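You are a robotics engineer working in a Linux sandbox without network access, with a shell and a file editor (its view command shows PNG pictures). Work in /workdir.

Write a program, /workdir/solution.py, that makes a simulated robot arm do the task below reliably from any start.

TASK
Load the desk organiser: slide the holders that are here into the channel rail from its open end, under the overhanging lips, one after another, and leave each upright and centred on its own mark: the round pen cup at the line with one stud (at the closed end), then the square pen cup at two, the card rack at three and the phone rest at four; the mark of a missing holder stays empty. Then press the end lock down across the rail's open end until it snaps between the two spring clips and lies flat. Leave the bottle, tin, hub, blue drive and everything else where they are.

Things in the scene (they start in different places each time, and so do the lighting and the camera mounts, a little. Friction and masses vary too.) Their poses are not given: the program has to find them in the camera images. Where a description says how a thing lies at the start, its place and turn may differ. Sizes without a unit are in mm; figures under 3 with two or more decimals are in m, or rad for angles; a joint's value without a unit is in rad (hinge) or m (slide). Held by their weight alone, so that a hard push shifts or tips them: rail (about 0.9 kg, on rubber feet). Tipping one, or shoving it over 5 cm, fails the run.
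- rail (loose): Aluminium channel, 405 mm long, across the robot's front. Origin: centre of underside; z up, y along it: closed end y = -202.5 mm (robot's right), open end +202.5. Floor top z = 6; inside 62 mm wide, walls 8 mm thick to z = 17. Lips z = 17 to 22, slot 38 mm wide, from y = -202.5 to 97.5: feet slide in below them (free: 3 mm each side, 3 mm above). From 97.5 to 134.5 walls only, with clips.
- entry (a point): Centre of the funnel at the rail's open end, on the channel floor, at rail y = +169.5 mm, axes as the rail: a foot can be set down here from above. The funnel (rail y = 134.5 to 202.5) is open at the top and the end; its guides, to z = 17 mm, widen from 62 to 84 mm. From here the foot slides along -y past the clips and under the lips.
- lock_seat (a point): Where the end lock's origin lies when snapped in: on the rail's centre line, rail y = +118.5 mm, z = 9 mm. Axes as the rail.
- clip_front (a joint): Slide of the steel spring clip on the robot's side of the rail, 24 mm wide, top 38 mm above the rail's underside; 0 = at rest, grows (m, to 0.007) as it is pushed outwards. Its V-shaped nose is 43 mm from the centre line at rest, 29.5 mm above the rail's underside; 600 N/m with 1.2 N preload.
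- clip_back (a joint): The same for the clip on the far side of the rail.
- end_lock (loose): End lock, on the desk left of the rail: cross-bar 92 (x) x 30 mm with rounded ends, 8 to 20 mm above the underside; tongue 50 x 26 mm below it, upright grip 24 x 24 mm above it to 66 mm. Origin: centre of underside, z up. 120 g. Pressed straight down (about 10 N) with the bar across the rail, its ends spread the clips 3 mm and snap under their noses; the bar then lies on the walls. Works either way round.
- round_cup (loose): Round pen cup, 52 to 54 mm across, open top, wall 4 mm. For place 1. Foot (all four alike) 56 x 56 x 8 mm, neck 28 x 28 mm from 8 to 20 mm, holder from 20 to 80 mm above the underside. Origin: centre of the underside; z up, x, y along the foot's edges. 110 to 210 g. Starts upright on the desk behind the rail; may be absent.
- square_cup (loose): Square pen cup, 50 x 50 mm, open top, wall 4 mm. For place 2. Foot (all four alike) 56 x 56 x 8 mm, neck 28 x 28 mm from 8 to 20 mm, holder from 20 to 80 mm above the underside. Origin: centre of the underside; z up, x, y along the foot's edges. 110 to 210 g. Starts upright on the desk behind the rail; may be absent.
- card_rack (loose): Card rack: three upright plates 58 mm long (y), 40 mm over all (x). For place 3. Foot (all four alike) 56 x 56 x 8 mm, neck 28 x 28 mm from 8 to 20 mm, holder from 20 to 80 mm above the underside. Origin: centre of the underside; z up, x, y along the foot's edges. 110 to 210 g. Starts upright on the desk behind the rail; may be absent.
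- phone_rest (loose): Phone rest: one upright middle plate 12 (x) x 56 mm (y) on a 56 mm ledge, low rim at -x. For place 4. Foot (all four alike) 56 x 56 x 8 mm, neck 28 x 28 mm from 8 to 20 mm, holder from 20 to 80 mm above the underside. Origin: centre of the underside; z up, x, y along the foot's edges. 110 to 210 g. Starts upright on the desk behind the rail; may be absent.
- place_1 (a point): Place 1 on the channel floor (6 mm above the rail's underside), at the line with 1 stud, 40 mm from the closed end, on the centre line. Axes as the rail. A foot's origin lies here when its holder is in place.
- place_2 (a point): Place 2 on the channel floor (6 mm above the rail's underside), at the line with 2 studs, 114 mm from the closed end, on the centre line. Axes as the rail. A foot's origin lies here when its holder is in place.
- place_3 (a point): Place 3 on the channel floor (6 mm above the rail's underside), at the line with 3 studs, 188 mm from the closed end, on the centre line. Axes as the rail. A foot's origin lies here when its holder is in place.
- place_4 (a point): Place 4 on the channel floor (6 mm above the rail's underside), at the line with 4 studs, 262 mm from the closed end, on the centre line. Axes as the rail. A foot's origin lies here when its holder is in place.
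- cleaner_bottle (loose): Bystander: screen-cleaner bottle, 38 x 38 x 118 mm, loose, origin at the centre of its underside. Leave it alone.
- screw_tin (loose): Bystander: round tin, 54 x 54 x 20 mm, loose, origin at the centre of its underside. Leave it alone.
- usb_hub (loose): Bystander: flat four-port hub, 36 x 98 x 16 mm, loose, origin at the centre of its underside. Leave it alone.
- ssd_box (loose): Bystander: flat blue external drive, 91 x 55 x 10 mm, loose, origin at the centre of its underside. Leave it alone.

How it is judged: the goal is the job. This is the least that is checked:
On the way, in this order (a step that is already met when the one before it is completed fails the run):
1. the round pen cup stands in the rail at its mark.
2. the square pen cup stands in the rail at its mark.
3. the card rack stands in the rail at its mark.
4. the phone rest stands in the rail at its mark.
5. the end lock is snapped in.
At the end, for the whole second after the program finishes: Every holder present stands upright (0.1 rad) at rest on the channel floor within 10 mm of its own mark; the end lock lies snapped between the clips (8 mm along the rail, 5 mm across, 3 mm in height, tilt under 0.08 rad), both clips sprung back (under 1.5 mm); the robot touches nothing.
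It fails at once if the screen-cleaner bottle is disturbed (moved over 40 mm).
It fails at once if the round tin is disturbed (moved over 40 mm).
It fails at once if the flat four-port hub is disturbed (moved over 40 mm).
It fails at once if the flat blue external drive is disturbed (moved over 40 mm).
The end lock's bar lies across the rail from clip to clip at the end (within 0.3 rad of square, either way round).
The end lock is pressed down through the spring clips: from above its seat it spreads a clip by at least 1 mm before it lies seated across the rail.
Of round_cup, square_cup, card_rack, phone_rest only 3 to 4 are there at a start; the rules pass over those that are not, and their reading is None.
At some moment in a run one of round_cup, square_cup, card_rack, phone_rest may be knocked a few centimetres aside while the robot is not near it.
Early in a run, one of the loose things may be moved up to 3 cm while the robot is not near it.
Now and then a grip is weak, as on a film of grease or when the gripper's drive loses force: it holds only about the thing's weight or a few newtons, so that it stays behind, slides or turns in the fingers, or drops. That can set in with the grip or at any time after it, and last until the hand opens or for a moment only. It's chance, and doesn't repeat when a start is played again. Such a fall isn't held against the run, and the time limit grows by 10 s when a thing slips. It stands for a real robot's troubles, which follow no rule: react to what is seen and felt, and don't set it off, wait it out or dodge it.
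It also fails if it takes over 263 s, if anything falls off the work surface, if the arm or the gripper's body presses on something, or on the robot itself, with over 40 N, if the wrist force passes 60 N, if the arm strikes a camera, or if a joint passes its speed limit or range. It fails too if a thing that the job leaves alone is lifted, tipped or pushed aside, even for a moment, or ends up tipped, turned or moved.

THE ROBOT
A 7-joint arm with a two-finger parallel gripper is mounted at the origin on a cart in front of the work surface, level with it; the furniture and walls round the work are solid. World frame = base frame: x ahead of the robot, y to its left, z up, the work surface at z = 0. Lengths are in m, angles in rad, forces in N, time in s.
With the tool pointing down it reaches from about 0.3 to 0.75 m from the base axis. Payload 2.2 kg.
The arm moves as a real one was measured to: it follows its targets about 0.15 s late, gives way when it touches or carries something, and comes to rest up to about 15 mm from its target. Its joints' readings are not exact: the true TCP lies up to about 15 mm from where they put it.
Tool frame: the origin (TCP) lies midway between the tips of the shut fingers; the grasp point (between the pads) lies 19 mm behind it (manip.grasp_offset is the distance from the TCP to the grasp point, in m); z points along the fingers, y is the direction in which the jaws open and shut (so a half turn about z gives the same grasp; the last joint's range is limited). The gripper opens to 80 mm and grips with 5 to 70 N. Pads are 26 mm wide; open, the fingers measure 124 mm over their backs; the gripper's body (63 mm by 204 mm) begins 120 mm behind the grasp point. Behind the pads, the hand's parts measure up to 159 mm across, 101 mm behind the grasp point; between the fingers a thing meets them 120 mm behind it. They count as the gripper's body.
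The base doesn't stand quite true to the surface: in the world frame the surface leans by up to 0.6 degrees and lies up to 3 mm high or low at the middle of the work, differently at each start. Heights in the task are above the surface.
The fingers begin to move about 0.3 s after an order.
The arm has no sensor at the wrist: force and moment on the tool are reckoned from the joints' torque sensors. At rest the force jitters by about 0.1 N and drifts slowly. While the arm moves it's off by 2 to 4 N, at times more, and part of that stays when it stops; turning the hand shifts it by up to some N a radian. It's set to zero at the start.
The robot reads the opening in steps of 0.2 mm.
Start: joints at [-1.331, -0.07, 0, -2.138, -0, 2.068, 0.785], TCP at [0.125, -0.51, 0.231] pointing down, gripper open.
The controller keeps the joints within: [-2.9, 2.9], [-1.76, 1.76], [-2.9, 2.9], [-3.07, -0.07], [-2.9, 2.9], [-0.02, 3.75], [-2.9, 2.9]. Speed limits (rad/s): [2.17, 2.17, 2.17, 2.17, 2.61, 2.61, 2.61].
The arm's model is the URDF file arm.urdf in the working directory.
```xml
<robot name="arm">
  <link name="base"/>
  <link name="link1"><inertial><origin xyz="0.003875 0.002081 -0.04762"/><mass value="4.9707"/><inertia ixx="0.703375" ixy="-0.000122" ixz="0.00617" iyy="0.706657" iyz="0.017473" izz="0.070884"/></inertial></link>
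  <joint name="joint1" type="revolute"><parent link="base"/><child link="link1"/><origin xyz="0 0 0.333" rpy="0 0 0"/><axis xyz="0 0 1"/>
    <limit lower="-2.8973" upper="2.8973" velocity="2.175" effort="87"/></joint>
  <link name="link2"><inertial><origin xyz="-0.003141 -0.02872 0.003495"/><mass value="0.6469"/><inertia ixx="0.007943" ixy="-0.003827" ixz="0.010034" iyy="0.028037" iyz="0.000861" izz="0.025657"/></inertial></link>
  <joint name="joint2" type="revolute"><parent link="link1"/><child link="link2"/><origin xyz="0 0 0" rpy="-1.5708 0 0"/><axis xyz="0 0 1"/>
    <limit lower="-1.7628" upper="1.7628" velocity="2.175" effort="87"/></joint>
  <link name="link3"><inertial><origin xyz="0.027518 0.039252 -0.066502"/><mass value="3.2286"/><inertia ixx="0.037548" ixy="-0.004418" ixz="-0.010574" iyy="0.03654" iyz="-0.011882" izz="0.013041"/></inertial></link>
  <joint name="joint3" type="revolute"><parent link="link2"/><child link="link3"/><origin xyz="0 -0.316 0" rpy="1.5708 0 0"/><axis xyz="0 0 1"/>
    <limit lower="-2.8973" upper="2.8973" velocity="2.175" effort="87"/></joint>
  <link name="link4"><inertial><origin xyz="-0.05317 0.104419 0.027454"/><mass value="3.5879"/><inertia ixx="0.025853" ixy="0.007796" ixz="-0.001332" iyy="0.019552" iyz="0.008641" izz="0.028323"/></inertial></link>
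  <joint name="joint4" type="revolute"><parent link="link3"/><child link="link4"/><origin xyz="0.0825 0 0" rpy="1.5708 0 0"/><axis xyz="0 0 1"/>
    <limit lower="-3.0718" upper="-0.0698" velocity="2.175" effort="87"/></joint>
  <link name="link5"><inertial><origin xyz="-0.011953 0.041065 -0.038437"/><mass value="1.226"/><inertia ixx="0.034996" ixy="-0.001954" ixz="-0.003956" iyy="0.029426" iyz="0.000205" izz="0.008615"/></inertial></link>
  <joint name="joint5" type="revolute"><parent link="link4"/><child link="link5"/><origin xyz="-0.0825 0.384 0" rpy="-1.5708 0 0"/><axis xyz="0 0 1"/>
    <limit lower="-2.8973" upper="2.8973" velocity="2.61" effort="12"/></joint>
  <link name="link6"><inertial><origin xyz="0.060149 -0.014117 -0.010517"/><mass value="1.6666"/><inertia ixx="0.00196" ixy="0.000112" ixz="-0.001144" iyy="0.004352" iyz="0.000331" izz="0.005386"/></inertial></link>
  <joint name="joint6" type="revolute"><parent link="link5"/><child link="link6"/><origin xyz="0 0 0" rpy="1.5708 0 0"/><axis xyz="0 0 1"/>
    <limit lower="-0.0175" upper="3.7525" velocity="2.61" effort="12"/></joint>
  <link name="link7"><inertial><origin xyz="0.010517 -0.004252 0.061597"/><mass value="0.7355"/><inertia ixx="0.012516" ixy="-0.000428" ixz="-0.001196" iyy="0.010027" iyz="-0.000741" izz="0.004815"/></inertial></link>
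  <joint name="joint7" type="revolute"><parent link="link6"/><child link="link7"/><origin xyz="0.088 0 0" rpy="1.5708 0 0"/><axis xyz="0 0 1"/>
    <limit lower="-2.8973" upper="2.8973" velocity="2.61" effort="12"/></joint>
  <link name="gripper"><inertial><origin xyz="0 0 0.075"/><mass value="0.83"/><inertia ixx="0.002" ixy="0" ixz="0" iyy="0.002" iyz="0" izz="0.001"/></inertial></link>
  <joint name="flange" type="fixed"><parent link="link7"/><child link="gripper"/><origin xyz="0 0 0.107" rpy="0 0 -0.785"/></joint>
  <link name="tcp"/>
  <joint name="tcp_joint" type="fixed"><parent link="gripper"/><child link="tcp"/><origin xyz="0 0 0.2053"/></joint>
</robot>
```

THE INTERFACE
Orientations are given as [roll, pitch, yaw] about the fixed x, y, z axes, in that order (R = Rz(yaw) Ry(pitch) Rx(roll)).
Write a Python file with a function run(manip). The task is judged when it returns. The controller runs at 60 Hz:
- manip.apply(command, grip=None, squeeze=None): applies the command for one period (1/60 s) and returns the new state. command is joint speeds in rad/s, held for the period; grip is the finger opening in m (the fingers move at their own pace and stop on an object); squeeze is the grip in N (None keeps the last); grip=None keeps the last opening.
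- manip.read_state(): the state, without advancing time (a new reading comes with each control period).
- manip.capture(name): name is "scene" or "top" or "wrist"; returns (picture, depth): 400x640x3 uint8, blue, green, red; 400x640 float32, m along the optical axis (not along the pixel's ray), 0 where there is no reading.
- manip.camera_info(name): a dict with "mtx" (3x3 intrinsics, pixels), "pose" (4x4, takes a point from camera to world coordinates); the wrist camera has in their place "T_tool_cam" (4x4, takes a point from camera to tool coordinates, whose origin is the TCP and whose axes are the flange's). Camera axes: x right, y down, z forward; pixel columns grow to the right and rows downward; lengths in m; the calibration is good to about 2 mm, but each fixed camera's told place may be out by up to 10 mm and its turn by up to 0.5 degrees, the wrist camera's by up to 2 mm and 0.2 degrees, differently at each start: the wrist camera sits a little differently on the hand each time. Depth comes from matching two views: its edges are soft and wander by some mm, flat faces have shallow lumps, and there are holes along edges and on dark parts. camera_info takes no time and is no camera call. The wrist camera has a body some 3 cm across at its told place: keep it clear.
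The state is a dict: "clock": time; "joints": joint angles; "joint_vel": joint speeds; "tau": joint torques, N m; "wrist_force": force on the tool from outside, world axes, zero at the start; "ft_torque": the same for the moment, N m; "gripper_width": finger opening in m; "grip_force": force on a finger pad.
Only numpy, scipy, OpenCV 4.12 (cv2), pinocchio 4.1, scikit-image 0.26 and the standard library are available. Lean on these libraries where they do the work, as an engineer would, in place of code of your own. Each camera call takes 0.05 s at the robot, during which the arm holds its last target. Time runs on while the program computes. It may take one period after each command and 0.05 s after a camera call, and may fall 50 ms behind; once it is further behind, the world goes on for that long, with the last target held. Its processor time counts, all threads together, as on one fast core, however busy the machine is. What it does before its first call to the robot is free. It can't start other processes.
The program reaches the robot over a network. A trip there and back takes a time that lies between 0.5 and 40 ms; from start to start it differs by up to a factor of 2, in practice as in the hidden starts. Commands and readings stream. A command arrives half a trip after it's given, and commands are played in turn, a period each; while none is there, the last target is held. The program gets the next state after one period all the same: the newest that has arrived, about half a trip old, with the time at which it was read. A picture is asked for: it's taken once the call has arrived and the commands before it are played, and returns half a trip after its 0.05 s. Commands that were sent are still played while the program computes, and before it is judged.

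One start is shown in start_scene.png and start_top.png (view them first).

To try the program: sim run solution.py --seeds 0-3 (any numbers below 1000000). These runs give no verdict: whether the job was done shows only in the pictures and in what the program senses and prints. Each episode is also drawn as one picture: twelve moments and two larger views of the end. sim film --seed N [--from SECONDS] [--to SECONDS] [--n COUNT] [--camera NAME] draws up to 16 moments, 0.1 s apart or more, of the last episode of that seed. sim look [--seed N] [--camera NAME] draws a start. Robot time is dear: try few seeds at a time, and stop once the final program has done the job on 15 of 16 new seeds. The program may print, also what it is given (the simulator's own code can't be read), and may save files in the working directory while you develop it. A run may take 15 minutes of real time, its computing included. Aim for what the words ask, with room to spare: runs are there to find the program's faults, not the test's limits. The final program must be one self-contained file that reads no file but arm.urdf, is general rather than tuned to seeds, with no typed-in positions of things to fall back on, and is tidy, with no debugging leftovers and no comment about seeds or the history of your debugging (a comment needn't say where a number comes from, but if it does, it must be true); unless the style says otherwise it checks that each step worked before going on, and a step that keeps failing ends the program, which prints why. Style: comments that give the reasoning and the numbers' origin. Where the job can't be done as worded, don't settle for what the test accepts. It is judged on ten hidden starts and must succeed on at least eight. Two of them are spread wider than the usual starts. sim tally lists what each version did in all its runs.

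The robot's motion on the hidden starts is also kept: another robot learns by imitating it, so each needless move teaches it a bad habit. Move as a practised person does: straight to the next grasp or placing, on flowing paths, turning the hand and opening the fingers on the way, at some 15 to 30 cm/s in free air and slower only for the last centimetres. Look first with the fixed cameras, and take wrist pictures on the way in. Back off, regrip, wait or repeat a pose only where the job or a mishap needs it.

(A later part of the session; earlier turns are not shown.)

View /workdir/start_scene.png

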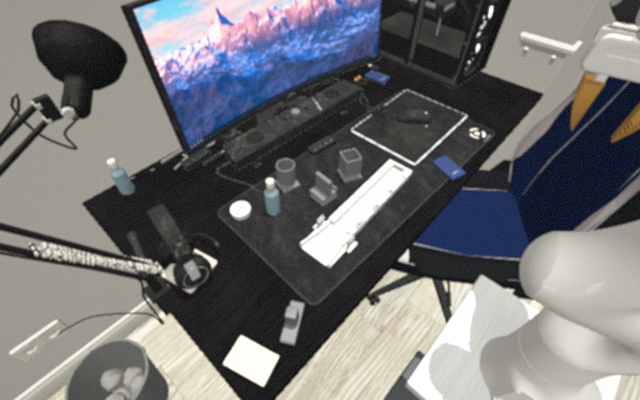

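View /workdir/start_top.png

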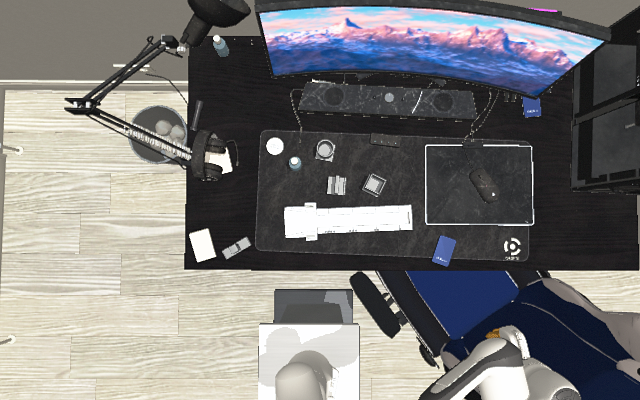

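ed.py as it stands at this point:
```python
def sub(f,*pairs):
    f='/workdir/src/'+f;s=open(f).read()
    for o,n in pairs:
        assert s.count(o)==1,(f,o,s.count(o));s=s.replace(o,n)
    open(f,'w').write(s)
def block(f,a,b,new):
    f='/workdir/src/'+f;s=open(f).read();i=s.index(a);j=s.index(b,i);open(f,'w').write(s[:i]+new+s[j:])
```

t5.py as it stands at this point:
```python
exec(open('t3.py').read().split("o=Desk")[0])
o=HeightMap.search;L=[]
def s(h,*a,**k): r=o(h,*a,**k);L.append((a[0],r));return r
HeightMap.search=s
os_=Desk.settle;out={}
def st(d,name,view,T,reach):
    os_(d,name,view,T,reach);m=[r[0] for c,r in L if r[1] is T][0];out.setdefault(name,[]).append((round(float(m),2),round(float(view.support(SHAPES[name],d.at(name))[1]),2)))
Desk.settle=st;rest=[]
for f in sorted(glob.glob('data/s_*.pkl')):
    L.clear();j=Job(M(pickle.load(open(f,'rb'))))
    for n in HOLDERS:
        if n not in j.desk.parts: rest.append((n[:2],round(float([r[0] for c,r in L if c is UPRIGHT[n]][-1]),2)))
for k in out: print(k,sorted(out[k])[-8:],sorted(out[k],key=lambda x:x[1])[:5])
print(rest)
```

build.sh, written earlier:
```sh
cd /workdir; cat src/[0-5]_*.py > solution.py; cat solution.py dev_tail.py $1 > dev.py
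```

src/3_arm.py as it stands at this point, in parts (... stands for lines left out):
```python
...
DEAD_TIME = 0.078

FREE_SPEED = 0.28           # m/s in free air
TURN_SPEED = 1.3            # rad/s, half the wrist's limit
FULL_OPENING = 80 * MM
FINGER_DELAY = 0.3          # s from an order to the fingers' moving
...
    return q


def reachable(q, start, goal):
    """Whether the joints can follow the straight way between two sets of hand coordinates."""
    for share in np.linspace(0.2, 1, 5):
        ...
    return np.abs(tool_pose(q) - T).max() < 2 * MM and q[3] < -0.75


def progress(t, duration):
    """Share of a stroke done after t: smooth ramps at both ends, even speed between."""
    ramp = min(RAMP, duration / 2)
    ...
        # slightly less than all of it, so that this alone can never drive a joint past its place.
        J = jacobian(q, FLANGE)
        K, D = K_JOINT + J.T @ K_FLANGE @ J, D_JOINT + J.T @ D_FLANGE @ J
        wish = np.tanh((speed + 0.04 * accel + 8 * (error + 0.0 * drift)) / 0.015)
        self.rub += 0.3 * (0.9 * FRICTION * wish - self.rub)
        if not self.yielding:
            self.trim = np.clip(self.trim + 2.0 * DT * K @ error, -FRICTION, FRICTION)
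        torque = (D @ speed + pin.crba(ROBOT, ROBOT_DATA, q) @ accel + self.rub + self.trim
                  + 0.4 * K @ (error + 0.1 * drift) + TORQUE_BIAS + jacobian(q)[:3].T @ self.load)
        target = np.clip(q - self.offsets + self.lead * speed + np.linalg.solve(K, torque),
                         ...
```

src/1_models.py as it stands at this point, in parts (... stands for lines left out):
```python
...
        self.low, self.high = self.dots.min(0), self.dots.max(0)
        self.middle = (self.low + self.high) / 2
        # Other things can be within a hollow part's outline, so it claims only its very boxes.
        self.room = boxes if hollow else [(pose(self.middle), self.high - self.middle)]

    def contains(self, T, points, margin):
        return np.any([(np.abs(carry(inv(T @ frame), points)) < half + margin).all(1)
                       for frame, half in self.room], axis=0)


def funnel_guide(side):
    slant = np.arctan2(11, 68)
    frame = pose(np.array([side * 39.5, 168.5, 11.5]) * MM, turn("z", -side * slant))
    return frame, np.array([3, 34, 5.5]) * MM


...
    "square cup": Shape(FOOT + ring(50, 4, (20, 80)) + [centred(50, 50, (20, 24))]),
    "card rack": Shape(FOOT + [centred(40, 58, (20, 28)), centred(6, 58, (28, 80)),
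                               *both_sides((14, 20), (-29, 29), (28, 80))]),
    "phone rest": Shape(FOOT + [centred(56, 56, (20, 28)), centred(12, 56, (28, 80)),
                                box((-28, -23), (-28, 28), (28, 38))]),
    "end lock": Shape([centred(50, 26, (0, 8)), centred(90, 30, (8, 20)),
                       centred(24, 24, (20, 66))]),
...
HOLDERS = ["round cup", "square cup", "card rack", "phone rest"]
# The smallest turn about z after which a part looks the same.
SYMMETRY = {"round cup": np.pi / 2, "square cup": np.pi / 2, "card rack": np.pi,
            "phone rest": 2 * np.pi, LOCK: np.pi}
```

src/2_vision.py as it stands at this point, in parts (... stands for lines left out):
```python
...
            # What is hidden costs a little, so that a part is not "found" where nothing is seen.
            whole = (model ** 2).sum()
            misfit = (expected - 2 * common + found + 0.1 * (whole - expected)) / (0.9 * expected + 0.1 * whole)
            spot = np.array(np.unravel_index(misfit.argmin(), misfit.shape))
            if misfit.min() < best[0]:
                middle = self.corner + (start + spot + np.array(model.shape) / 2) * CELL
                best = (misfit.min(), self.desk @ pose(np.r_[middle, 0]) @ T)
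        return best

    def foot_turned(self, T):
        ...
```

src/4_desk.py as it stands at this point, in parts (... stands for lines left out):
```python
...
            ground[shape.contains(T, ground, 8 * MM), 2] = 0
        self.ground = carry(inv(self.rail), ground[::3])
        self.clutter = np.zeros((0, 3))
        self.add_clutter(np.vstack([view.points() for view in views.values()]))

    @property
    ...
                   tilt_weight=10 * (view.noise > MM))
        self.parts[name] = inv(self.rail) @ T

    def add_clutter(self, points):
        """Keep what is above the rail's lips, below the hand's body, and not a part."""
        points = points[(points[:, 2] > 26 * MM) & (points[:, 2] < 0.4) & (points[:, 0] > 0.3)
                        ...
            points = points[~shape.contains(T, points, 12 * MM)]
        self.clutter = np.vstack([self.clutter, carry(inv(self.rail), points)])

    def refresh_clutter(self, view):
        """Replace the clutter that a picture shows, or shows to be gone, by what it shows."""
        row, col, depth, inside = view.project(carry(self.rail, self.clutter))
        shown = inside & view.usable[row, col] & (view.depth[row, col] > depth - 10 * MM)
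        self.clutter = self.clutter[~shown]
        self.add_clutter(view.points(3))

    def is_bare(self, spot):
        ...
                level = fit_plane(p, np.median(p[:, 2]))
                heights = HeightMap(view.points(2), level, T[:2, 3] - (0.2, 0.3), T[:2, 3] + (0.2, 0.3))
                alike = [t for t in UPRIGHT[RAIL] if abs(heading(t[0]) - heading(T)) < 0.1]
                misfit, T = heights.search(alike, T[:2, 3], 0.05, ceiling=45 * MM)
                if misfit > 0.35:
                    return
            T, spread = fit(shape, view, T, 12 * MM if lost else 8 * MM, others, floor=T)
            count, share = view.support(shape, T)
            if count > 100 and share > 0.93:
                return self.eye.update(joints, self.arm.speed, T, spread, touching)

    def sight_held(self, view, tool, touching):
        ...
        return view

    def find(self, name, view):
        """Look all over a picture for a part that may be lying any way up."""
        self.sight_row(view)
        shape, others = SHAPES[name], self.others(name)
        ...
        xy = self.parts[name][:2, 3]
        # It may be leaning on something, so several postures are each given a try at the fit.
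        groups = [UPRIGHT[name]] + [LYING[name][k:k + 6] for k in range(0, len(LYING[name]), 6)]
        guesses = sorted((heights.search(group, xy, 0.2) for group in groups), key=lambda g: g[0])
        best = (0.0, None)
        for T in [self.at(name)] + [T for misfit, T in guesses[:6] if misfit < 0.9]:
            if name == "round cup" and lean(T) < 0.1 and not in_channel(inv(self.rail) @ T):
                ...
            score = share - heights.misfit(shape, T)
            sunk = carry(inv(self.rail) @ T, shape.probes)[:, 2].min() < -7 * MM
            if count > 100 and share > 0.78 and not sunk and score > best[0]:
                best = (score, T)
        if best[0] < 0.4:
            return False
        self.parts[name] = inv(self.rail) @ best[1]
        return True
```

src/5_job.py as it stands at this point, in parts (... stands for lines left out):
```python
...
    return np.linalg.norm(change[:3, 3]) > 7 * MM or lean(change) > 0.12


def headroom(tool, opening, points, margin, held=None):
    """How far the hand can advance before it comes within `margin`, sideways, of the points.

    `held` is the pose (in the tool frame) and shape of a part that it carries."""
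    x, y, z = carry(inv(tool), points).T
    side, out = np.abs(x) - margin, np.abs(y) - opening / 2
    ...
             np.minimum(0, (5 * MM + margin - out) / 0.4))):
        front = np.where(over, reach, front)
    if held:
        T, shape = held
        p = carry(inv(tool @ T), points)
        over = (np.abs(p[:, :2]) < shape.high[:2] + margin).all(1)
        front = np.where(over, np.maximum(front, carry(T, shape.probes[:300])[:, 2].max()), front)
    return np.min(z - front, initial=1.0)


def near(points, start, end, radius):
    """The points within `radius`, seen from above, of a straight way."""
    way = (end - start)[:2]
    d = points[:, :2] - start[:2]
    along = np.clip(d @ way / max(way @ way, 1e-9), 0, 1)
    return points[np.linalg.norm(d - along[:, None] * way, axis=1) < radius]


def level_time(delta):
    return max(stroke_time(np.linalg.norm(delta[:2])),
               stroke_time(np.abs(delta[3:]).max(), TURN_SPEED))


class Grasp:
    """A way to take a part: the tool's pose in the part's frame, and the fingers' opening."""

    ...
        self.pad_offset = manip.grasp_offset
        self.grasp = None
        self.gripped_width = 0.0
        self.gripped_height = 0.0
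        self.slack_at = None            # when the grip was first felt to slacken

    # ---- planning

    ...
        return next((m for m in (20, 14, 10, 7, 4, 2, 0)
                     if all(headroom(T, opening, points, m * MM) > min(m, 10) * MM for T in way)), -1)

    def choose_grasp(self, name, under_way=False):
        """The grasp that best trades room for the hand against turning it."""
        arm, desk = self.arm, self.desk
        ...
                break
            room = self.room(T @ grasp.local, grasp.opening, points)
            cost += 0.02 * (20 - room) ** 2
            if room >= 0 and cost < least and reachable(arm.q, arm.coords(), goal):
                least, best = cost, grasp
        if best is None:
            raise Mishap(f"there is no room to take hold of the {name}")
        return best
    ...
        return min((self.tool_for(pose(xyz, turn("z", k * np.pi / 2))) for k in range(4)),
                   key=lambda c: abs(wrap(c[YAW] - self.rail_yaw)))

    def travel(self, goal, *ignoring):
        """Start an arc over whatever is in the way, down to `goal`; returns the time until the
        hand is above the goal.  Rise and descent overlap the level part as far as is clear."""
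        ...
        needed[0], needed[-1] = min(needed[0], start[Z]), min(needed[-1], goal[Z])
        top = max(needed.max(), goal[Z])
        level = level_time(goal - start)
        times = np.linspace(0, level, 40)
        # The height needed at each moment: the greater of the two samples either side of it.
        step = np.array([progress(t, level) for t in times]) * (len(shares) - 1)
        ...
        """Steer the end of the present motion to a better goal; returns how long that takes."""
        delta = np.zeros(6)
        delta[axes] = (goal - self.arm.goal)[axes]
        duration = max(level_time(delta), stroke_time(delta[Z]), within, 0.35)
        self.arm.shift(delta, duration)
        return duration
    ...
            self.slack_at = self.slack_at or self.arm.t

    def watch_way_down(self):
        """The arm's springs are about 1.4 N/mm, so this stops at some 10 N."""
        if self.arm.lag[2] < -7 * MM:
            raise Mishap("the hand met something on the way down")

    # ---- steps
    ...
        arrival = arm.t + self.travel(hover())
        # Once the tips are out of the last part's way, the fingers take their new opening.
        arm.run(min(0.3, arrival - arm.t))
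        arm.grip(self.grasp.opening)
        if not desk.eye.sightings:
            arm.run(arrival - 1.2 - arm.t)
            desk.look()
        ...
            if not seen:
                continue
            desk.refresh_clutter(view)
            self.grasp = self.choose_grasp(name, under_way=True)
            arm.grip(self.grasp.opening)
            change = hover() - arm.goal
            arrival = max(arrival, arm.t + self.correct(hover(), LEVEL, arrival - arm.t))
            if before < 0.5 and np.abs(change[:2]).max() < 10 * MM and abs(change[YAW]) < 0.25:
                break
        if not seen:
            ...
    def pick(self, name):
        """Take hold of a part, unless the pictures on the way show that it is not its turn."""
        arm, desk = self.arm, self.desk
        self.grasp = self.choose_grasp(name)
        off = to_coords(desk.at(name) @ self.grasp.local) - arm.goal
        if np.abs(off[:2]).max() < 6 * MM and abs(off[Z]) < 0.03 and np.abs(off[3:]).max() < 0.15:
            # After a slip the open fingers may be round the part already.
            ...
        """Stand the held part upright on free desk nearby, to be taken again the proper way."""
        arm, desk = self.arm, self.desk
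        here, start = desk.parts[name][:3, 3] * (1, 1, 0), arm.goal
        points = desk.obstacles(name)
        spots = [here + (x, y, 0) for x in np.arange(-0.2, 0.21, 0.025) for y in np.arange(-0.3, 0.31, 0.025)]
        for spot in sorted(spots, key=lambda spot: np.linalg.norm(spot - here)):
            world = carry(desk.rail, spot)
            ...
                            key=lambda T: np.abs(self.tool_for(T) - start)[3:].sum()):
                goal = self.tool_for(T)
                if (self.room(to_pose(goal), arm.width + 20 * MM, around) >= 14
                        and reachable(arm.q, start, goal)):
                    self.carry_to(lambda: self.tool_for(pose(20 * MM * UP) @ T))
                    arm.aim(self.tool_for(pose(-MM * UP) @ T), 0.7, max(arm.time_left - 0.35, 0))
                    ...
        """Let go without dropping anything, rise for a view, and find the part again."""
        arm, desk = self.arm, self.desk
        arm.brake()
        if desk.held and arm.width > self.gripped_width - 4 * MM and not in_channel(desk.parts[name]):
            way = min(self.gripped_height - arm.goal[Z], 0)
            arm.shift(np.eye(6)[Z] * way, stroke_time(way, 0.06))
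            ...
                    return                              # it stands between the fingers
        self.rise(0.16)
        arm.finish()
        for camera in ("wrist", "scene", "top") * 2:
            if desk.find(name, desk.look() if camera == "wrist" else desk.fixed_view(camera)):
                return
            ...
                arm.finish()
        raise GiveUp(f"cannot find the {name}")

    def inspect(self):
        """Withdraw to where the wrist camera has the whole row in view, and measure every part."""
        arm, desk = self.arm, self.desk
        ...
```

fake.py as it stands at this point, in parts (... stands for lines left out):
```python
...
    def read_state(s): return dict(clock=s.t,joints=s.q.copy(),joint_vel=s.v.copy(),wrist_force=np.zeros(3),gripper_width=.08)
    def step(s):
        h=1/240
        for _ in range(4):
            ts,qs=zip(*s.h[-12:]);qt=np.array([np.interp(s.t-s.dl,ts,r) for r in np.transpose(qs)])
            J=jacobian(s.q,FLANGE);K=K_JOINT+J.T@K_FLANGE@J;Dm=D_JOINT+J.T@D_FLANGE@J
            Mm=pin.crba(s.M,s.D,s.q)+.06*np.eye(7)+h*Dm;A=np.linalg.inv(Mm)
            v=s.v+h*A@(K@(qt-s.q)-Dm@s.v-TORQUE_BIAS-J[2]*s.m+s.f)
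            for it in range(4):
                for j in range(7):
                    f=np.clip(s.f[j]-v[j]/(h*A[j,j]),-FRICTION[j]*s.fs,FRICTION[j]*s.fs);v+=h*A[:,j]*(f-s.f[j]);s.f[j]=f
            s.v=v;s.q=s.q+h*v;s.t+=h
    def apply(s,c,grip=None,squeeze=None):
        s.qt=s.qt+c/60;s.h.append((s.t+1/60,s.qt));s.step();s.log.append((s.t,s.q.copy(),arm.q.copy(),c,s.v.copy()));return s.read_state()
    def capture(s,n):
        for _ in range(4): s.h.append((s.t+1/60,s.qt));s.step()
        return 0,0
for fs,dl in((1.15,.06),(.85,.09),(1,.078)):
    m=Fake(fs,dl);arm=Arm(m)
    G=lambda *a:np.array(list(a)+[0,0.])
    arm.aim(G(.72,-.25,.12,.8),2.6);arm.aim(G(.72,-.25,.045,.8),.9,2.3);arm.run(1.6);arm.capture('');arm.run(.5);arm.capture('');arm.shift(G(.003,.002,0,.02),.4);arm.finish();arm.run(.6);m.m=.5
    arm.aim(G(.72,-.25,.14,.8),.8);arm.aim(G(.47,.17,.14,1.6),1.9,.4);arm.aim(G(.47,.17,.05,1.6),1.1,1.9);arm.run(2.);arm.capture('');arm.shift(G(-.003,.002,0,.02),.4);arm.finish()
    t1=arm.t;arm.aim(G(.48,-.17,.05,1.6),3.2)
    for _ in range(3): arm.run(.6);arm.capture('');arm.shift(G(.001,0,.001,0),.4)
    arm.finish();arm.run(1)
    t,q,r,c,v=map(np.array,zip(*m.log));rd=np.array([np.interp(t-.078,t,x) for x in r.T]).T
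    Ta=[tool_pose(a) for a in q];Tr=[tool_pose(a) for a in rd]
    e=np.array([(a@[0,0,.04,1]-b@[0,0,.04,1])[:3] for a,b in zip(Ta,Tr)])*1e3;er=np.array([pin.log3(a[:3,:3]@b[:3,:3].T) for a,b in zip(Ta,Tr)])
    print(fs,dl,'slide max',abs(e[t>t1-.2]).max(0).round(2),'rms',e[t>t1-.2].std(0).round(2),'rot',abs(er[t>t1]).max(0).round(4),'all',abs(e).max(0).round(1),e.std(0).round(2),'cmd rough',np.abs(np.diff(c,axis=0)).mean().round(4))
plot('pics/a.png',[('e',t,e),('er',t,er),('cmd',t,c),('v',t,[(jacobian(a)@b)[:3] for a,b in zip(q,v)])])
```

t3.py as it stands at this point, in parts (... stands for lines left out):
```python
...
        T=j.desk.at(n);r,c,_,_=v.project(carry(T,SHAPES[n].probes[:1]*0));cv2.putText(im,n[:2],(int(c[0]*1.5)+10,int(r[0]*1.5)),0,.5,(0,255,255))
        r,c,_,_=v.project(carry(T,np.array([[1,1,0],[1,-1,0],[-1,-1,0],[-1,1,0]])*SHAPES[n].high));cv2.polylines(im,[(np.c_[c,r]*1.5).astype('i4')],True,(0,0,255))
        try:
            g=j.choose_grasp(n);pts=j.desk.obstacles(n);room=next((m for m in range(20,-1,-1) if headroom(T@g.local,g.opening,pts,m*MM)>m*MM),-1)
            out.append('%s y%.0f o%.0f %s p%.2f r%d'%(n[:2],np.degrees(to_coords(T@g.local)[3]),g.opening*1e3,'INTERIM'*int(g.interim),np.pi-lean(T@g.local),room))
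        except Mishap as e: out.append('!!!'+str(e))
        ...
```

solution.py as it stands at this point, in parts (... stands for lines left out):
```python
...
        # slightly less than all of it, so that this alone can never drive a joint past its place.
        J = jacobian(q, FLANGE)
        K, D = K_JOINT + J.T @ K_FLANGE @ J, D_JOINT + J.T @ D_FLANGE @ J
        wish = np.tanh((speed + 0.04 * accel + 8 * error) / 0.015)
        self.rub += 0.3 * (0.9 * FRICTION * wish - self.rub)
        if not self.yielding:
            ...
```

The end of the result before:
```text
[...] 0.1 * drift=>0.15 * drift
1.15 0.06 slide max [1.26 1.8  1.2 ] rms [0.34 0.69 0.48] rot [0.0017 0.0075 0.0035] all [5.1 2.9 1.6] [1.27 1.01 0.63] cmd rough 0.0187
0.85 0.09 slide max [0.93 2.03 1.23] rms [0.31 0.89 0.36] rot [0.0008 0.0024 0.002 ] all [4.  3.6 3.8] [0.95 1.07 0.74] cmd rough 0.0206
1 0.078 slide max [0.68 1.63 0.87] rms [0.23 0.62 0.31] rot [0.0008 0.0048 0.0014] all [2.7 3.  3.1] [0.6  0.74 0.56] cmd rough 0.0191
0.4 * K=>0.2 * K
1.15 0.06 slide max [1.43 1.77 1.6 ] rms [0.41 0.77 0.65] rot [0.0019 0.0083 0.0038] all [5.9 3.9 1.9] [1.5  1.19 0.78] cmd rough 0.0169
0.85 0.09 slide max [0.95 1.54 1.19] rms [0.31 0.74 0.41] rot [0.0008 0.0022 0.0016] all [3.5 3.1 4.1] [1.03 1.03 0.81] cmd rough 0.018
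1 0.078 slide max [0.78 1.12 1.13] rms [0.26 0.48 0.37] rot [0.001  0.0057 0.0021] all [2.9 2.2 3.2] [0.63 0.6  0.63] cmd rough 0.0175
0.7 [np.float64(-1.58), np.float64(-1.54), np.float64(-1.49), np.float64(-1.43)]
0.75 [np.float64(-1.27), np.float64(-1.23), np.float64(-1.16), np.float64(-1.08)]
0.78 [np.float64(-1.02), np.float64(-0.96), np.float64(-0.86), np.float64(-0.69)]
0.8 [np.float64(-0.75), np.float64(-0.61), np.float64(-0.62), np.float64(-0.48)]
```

```bash
cd /workdir; python3 - <<'E'
from ed import *
sub('3_arm.py',("8 * (error + 0.0 * drift))","8 * error)"),
("        torque = (D @ speed","        # The error is fed back as it will be a dead time later, or the delay would make it ring.\n        torque = (D @ speed"))
block('3_arm.py','def reachable','def progress','''def joint_path(q, *stops):
    """The joints at six points on each straight way between sets of hand coordinates, and whether
    the arm can follow.  An elbow past -0.75 is close to the singular end of the reach."""
    path, miss = [q], 0.0
    for start, end in zip(stops, stops[1:]):
        for share in np.linspace(0, 1, 7)[1:]:
            T = to_pose(start + share * (end - start))
            path.append(solve_joints(path[-1], T, 3))
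            miss = max(miss, np.abs(tool_pose(path[-1]) - T).max())
    return np.array(path), miss < 3 * MM and np.max(path, axis=0)[3] < max(-0.75, q[3] + 0.01)


'''.replace("def progress",""))
sub('1_models.py',('''    "phone rest": Shape(FOOT + [centred(56, 56, (20, 28)), centred(12, 56, (28, 80)),
                                box((-28, -23), (-28, 28), (28, 38))]),''','''    # Without its low rim: which side that is on is hard to see, and does not matter.
    "phone rest": Shape(FOOT + [centred(56, 56, (20, 28)), centred(12, 56, (28, 80))]),'''),('"phone rest": 2 * np.pi','"phone rest": np.pi'))
sub('2_vision.py',('''            spot = np.array(np.unravel_index(misfit.argmin(), misfit.shape))
            if misfit.min() < best[0]:
                middle = self.corner + (start + spot + np.array(model.shape) / 2) * CELL
                best = (misfit.min(), self.desk @ pose(np.r_[middle, 0]) @ T)
''','''            x, y = (self.corner[k] + (start[k] + model.shape[k] / 2 + np.arange(misfit.shape[k])) * CELL
                    for k in (0, 1))
            misfit[np.hypot(x[:, None] - xy[0], y - xy[1]) > radius] = np.inf
            i, j = np.unravel_index(misfit.argmin(), misfit.shape)
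            if misfit[i, j] < best[0]:
                best = (misfit[i, j], self.desk @ pose((x[i], y[j], 0)) @ T)
'''))
sub('4_desk.py',("        self.add_clutter(np.vstack([view.points() for view in views.values()]))","        for view in views.values():\n            self.add_clutter(view, 1)"),
("self.add_clutter(view.points(3))","self.add_clutter(view, 3)"),
("heights.search(alike, T[:2, 3], 0.05,","heights.search(alike, T[:2, 3], 0.06,"),
('''            if count > 100 and share > 0.93:
''','''            # Flat desk alone can pass for a little of the rail, so a jump needs more evidence.
            jumped = np.abs(carry(inv(self.rail) @ T, shape.probes[:50]) - shape.probes[:50]).max() > 10 * MM
            if count > (250 if jumped else 100) and share > 0.93:
'''),
('''that may be lying any way up."""''','''that may be lying any way up.  Returns the number of
        probe points that confirm it, 0 if it is not found."""'''),
("best = (0.0, None)","best = (0.4, 0, self.at(name))"),("best = (score, T)","best = (score, count, T)"),
('''        if best[0] < 0.4:
            return False
        self.parts[name] = inv(self.rail) @ best[1]
        return True
''','''        self.parts[name] = inv(self.rail) @ best[2]
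        return best[1]
'''),("heights.search(group, xy, 0.2)","heights.search(group, xy, 0.3)"))
block('4_desk.py','    def add_clutter','    def refresh_clutter','''    def add_clutter(self, view, stride):
        """Keep what stands up from the desk, is within the hand's range, and is not a part."""
        p = view.points(stride)
        p = p[(p[:, 2] < 0.4) & (p[:, 0] > 0.3) & (np.hypot(p[:, 0], p[:, 1]) < 0.9)]
        p = carry(inv(self.rail), p)
        p = np.vstack([self.clutter, thinned(p[p[:, 2] > 7 * MM + 4 * view.noise], 8 * MM)])
        for name, T in [(RAIL, np.eye(4)), *self.parts.items()]:
            close = SHAPES[name].within_outline(T, p, 12 * MM)
            close[close] = SHAPES[name].contains(T, p[close], 12 * MM)
            p = p[~close]
        self.clutter = p

''')
sub('1_models.py',('''    def contains(self, T, points, margin):
        return np.any([(np.abs(carry(inv(T @ frame), points)) < half + margin).all(1)
                       for frame, half in self.room], axis=0)
''','''    def contains(self, T, points, margin):
        """Which of the points belong to the part when it is at pose T."""
        p = carry(inv(T), points)
        inside = ((p > self.low - margin) & (p < self.high + margin)).all(1)
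        if self.hollow:
            inside[inside] = np.any([(np.abs(carry(inv(frame), p[inside])) < half + margin).all(1)
                                     for frame, half in self.boxes], axis=0)
        return inside
'''),("        self.room = boxes if hollow else [(pose(self.middle), self.high - self.middle)]","        self.boxes, self.hollow = boxes, hollow"))
sub('4_desk.py',('''            close = SHAPES[name].within_outline(T, p, 12 * MM)
            close[close] = SHAPES[name].contains(T, p[close], 12 * MM)
            p = p[~close]
''','''            p = p[~SHAPES[name].contains(T, p, 12 * MM)]
'''))
sub('5_job.py',('''def headroom(tool, opening, points, margin, held=None):
    """How far the hand can advance before it comes within `margin`, sideways, of the points.

    `held` is the pose (in the tool frame) and shape of a part that it carries."""''','''def headroom(tool, opening, points, margin):
    """How far the hand can advance before it comes within `margin`, sideways, of the points."""'''),
('''    if held:
        T, shape = held
        p = carry(inv(tool @ T), points)
        over = (np.abs(p[:, :2]) < shape.high[:2] + margin).all(1)
        front = np.where(over, np.maximum(front, carry(T, shape.probes[:300])[:, 2].max()), front)
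    return np.min(z - front, initial=1.0)
''','''    return np.min(z - front, initial=1.0)


def footroom(shape, T, points, margin, desk_height):
    """The same for a carried part, straight down."""
    dots = carry(T, shape.probes[:400])
    centre, size, angle = cv2.minAreaRect(dots[:, :2].astype(np.float32))
    p = (points[:, :2] - centre) @ turn("z", np.radians(angle))[:2, :2]
    under = (np.abs(p) < np.array(size) / 2 + margin).all(1)
    return dots[:, 2].min() - np.max(points[under, 2], initial=desk_height)
'''),
("def choose_grasp(self, name, under_way=False):","def choose_grasp(self, name, under_way):"),
('''            if room >= 0 and cost < least and reachable(arm.q, arm.coords(), goal):
                least, best = cost, grasp
''','''            # From afar, a want of room may be no more than an old picture of a thing since moved.
            if cost < least and (room >= 0 or not under_way):
                path, possible = joint_path(arm.q, arm.coords(), goal + 0.07 * np.eye(6)[Z], goal)
                cost += 10 * max(path[6, 3] + 1.2, 0)       # an arm at full stretch is unsteady
                if possible and cost < least:
                    least, best = cost, grasp
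'''),
("        self.grasp = self.choose_grasp(name)\n","        self.grasp = self.choose_grasp(name, under_way=False)\n"),
("            arm.grip(self.grasp.opening)\n            arrival = arm.t + self.correct(arm.goal + off, LEVEL)","            self.grasp = self.choose_grasp(name, under_way=True)\n            arm.grip(self.grasp.opening)\n            arrival = arm.t + self.correct(to_coords(desk.at(name) @ self.grasp.local), LEVEL)"),
("and reachable(arm.q, start, goal)):","and joint_path(arm.q, start, start + lift, goal + lift, goal)[1]):"),
("        points = desk.obstacles(name)\n        spots","        points, lift = desk.obstacles(name), 0.07 * np.eye(6)[Z]\n        spots"),
('''            if before < 0.5 and np.abs''','''            if not self.way_is_clear():
                arm.brake()
                arrival = arm.t + self.travel(hover())
            elif before < 0.5 and np.abs'''),
('''        """The arm's springs are about 1.4 N/mm, so this stops at some 10 N."""
        if self.arm.lag[2] < -7 * MM:
''','''        """Lag and force are each too noisy alone; the arm's springs are about 1.4 N/mm."""
        arm = self.arm
        if arm.lag[2] > -2 * MM:
            self.free_force = arm.force[2]
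        elif arm.lag[2] < -6 * MM and arm.force[2] > self.free_force + 4:
'''),("        self.gripped_height = 0.0\n","        self.gripped_height = 0.0\n        self.free_force = 0.0           # upward force read while nothing held the hand back\n"),
("if desk.held and arm.width > self.gripped_width - 4 * MM and","if desk.held and abs(arm.width - self.gripped_width) < 4 * MM and"),
)
block('5_job.py','def level_time','class Grasp','')
block('5_job.py','    def travel','        times = np','''    def level_time(self, start, goal):
        """How long the level part of a move takes, at the hand's speed or the fastest joint's."""
        path, _ = joint_path(self.arm.q, self.arm.coords(), start, np.r_[goal[:2], start[Z], goal[3:]])
        return max(stroke_time(np.linalg.norm((goal - start)[:2])),
                   stroke_time(6 * np.abs(np.diff(path[6:], axis=0)).max(), TURN_SPEED))

    def clearance(self, c, points, margin):
        """How far hand and load could sink from some hand coordinates."""
        arm, desk = self.arm, self.desk
        tool = to_pose(c)
        room = headroom(tool, max(arm.width, arm.opening), points, margin)
        if desk.held:
            room = min(room, footroom(SHAPES[desk.held], tool @ desk.in_hand, points, margin, desk.rail[2, 3]))
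        return room

    def way_is_clear(self):
        """Whether the rest of the present motion misses everything that is known by now."""
        arm = self.arm
        points = near(self.desk.obstacles(self.desk.held), arm.coords(), arm.goal, 0.16)
        return all(self.clearance(arm.coords(t), points, 4 * MM) > 3 * MM
                   for t in np.linspace(0.15, arm.time_left, 7))

    def travel(self, goal):
        """Start an arc over whatever is in the way, down to `goal`; returns the time until the
        hand is above the goal.  Rise and descent overlap the level part as far as is clear."""
        arm, desk = self.arm, self.desk
        start, held = arm.goal, desk.held
        points = near(desk.obstacles(held), start, goal, 0.18)
        # Until the wrist camera has seen the rail, the arm and the fixed cameras disagree.
        beside, above = (0.02, 0.02 if held else 0.015) if desk.eye.sightings else (0.04, 0.035)
        shares = np.linspace(0, 1, 15)
        needed = []
        for share in shares:
            c = start + share * (goal - start)
            # The ends are known to be free, and have less room than is kept on the way.
            margin = min(beside, 2 * MM + min(share, 1 - share) * np.linalg.norm((goal - start)[:2]))
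            needed.append(c[Z] - self.clearance(c, points, margin) + above)
        needed = np.array(needed)
        needed[0], needed[-1] = min(needed[0], start[Z]), min(needed[-1], goal[Z])
        top = max(needed.max(), goal[Z])
        level = self.level_time(start, goal)
''')
sub('5_job.py',("duration = max(level_time(delta), stroke_time(delta[Z]), within, 0.35)","duration = max(stroke_time(np.linalg.norm(delta[:3]), 0.2), stroke_time(np.linalg.norm(delta[3:]), 0.8),\n                       within, 0.35)"))
block('5_job.py','        for camera in ("wrist", "scene", "top") * 2','    def inspect','''        seen = 0
        for _ in range(4):
            seen = desk.find(name, desk.look())
            if seen > 250 and lean(desk.parts[name]) < 0.15:
                return
            if seen or any(desk.find(name, desk.fixed_view(camera)) for camera in ("scene", "top")):
                # Half hidden or fallen over: get it right under the camera before trusting the fit.
                middle = carry(desk.at(name), SHAPES[name].middle)
                yaw = arm.goal[YAW]
                goal = np.r_[middle[:2] - 0.04 * np.array([np.cos(yaw), np.sin(yaw)]), 0.15, yaw, 0, 0]
                if seen and np.abs(goal - arm.goal).max() < 0.03:
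                    return
            else:
                # The hand may be what hides it: draw back towards the base.
                radius = np.hypot(*arm.goal[:2])
                goal = np.r_[arm.goal[:2] * max(radius - 0.1, 0.35) / radius, 0.24, arm.goal[YAW], 0, 0]
            self.travel(to_coords(to_pose(goal)))
            arm.finish()
        if not seen:
            raise GiveUp(f"cannot find the {name}")

''')
sub('3_arm.py',("TURN_SPEED = 1.3            # rad/s, half the wrist's limit","TURN_SPEED = 1.4            # rad/s for any joint, well within every limit"))
E
sed -i 's/j.choose_grasp(n)/j.choose_grasp(n,True)/' t3.py
sh build.sh;  python3 t3.py | grep -c '!!!'; python3 t5.py; cat >> dev_tail.py <<'E'
spy(Job,'way_is_clear',lambda j,r,a,ms:r or ev('  WAY NOT CLEAR'))
E
sh build.sh dev_drop.py; sim run dev.py --seeds 20,22-28 | cut -c1-330
```

```text
0
end lock [(0.08, 0.93), (0.08, 0.97), (0.09, 0.92), (0.09, 0.97), (0.1, 0.87), (0.1, 0.9), (0.1, 0.95), (0.1, 0.96)] [(0.06, 0.84), (0.07, 0.85), (0.04, 0.86), (0.05, 0.86), (0.1, 0.87)]
phone rest [(0.05, 0.95), (0.05, 0.97), (0.06, 0.79), (0.06, 0.85), (0.06, 0.92), (0.07, 0.89), (0.07, 0.91), (0.07, 0.92)] [(0.06, 0.79), (0.03, 0.82), (0.04, 0.84), (0.06, 0.85), (0.04, 0.86)]
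card rack [(0.11, 0.89), (0.11, 0.93), (0.13, 0.72), (0.13, 0.74), (0.13, 0.81), (0.13, 0.91), (0.13, 0.92), (0.14, 0.83)] [(0.11, 0.62), (0.13, 0.72), (0.11, 0.73), (0.13, 0.74), (0.07, 0.76)]
[('sq', 0.59), ('sq', 0.61), ('ca', 0.57), ('ro', 0.56), ('ph', 0.48), ('ca', 0.54), ('sq', 0.63), ('sq', 0.6), ('ph', 0.48), ('ro', 0.54), ('ro', 0.61), ('ph', 0.37), ('sq', 0.6), ('ph', 0.37), ('ca', 0.5), ('ro', 0.51), ('sq', 0.62), ('ca', 0.51), ('ro', 0.52), ('ph', 0.53)]
seed 20: ran (48.21 s, 1.74 s of it while the program computed)
  peaks (forces smoothed over 0.04 s; joint_speed as a share of its limit): {'wrist_N': 5.65, 'joint_speed': 0.62}
  printed:
    5.4 s: the round cup is no longer seen in the hand
    done: the holders stand on their marks and the end lock is in
    final {'phon': array([  0.3,  -0.6,   6.1,   0.5,  -0. , 179.5]), 'end ': array([ -0.7,   1.8,   9.1,   0.2,   0.1, 179.9]), 'card': array([ 0.2,  0. ,  6.1, -0.1, -0.7,  0.1]), 'roun': array([ 0.3, -0.2,  5.8,  0.3, -0.3,  1.7]), 'squa': array([ 0.8, -0.4,  5.8, -0.8, -0.1, 90. ])}
    offs [ 1.  14.2  1.2 -6.6 16.  10.2 12.2] tag 944458661
seed 22: ran (38.59 s, 3.06 s of it while the program computed)
  peaks (forces smoothed over 0.04 s; joint_speed as a share of its limit): {'wrist_N': 31.13, 'joint_speed': 0.64}
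  printed:
    7.3 s: the round cup is sliding in the fingers
    16.7 s: the square cup is no longer seen in the hand
    29.4 s: the card rack is no longer seen in the hand
    32.1 s: there is no room to take hold of the card rack
    32.8 s: there is no room to take hold of the card rack
    33.5 s: there is no room to take hold of the card rack
    34.1 s: there is no room to take hold of the card rack
    34.8 s: there is no room to take hold of the card rack
    35.4 s: there is no room to take hold of the card rack
    36.1 s: there is no room to take hold of the card rack
    stopped: the card rack is not in place after 8 tries
    final {'phon': array([201.3, 109.9,   0.4,   0. ,  -0. , 156. ]), 'end ': array([  3.7, 279.6,  -1.2,   0. ,  -0. ,  -2.2]), 'card': array([ 15.5, 163.6,  31.9,  -0.4, -67.3,  11.7]), 'roun': array([ 0.5, -0.4,  6.1, -0.1, -0.3, 89.4]), 'squa': array([ 0.1, -0.1,  5.9,  0.1,  0.1,  0.1])}
    offs [-2.4 13.5  2.7 -6.8 13.8 10.5 14.2] tag 940918277
seed 23: ran (61.75 s, 2.42 s of it while the program computed)
  peaks (forces smoothed over 0.04 s; joint_speed as a share of its limit): {'wrist_N': 17.18, 'joint_speed': 0.62}
  printed:
    5.5 s: the round cup is no longer seen in the hand
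    20.3 s: the card rack is sliding in the fingers
    29.5 s: the phone rest is no longer seen in the hand
    the phone rest is not where it was left
    47.5 s: the end lock slid in the fingers as it was lifted
    done: the holders stand on their marks and the end lock is in
    final {'phon': array([ -0.6,   0. ,   6. ,   0.5,  -0.1, 179.6]), 'end ': array([ 0.6,  0.1,  9. , -0.2, -0.1,  0.4]), 'card': array([ 0. ,  0.9,  6. ,  0.3, -0.4,  0. ]), 'roun': array([ 0.6, -0.6,  6. , -0.1, -0.1, 90.8])}
    offs [-5.5 13.   2.2 -5.8 15.8  9.3 10.2] tag 989349656
seed 24: ran (71.96 s, 2.54 s of it while the program computed)
  peaks (forces smoothed over 0.04 s; joint_speed as a share of its limit): {'wrist_N': 24.36, 'joint_speed': 0.62}
  printed:
    7.1 s: the round cup is sliding in the fingers
    25.1 s: the card rack is no longer seen in the hand
    35.2 s: the phone rest is no longer seen in the hand
    52.7 s: the end lock is no longer seen in the hand
    done: the holders stand on their marks and the end lock is in
    final {'card': array([-0.3, -1. ,  6. , -0.1,  0.2,  0.4]), 'end ': array([ 0.5, -0.3,  8.9, -0.3, -0.1,  0.3]), 'phon': array([-0.5, -1.3,  6.1, -0.6, -0.4,  0.8]), 'squa': array([-0.8, -0.2,  5.9,  0.3, -0.1, 91.4]), 'roun': array([-0.7, -3.5,  5.7,  0.2, -0.2, 89.6])}
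    offs [ 3.  12.8  3.8 -8.2 16.1 11.5 12.3] tag 990679751
seed 25: ran (56.7 s, 1.74 s of it while the program computed)
  peaks (forces smoothed over 0.04 s; joint_speed as a share of its limit): {'wrist_N': 11.61, 'joint_speed': 0.64}
  printed:
    6.5 s: the round cup is no longer seen in the hand
    18.6 s: the square cup is no longer seen in the hand
    45.5 s: the end lock is no longer seen in the hand
    done: the holders stand on their marks and the end lock is in
    final {'end ': array([  0.5,  -1. ,   9. ,   1. ,  -0. , 179.2]), 'phon': array([-0.5, -1.4,  6.2, -0.4, -0.3,  0.2]), 'card': array([ 0.7, -1.3,  6.3, -0.1, -0.7,  0.5]), 'squa': array([ 0.7, -1.5,  6.2, -0.4, -0. , 90.4]), 'roun': array([ 0.1, -2. ,  6.3, -0.5,  0.3, 88.6])}
    offs [ 0.7 14.5  4.3 -2.9 14.2  8.3 13. ] tag 31044295
seed 26: ran (48.51 s, 1.4 s of it while the program computed)
  peaks (forces smoothed over 0.04 s; joint_speed as a share of its limit): {'wrist_N': 12.09, 'joint_speed': 0.6}
  printed:
    5.9 s: the round cup is no longer seen in the hand
    done: the holders stand on their marks and the end lock is in
    final {'end ': array([ 0.4, -0.7,  9.1,  0.4, -0. ,  0.4]), 'phon': array([-0.5, -1.3,  6.1, -0.4, -0.1, -1.9]), 'card': array([ -0.5,  -1. ,   6.1,  -0.1,   0.1, 179.3]), 'roun': array([ 0.1, -1.5,  6.2,  0.2,  0.1, -0.2]), 'squa': array([ 0.5, -0.4,  5.9, -0.3, -0.2, 90. ])}
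    offs [-8.3 15.8  2.  -4.7 14.9  9.3  9.4] tag 28141457
seed 27: ran (71.83 s, 2.75 s of it while the program computed)
  peaks (forces smoothed over 0.04 s; joint_speed as a share of its limit): {'wrist_N': 23.91, 'joint_speed': 0.72}
  printed:
    5.5 s: the round cup is no longer seen in the hand
    30.7 s: the square cup is no longer seen in the hand
    45.0 s: the card rack is no longer seen in the hand
    53.5 s: the phone rest is no longer seen in the hand
    67.1 s: the end lock is no longer seen in the hand
    done: the holders stand on their marks and the end lock is in
    final {'phon': array([ 0.7, -1.4,  6.1, -0.5, -0.6, -0.7]), 'end ': array([ 0.9, -3.2,  9.2,  0.6, -0.2,  0.5]), 'card': array([-0.5, -1. ,  6.2, -0.4, -0.1, -0.1]), 'roun': array([ 0.1, -0.5,  6.2,  0.1, -0.1, -2.1]), 'squa': array([ 1.7, -0.8,  5.9,  0. , -0.3,  0.2])}
    offs [ 0.8 14.5  3.9 -7.  14.8 11.1 11.6] tag 80723506
seed 28: ran (52.47 s, 2.24 s of it while the program computed)
  peaks (forces smoothed over 0.04 s; joint_speed as a share of its limit): {'wrist_N': 11.0, 'joint_speed': 0.53}
  printed:
    6.6 s: the round cup is no longer seen in the hand
    the square cup is not where it was left
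    40.5 s: the end lock is no longer seen in the hand
    done: the holders stand on their marks and the end lock is in
    final {'card': array([   0.8,   -1.8,    6.2,    0.2,    0.3, -179.9]), 'end ': array([ 0.2, -0.6,  9.2, -1.1,  0.1,  0.2]), 'roun': array([ 0.7,  0. ,  6.4, -0.4, -0.6, 89.3]), 'squa': array([-0.3,  0. ,  6.3, -0.1,  0.1, 90.7])}
    offs [ 0.2 18.3  4.2 -3.6 13.8 10.3 11.1] tag 67017593
seed 20 drawn, picture: /workdir/pics/film_77_20.png
seed 22 drawn, picture: /workdir/pics/film_77_22.png
seed 23 drawn, picture: /workdir/pics/film_77_23.png
seed 24 drawn, picture: /workdir/pics/film_77_24.png
seed 25 drawn, picture: /workdir/pics/film_77_25.png
seed 26 drawn, picture: /workdir/pics/film_77_26.png
seed 27 drawn, picture: /workdir/pics/film_77_27.png
seed 28 drawn, picture: /workdir/pics/film_77_28.png
8 run
```

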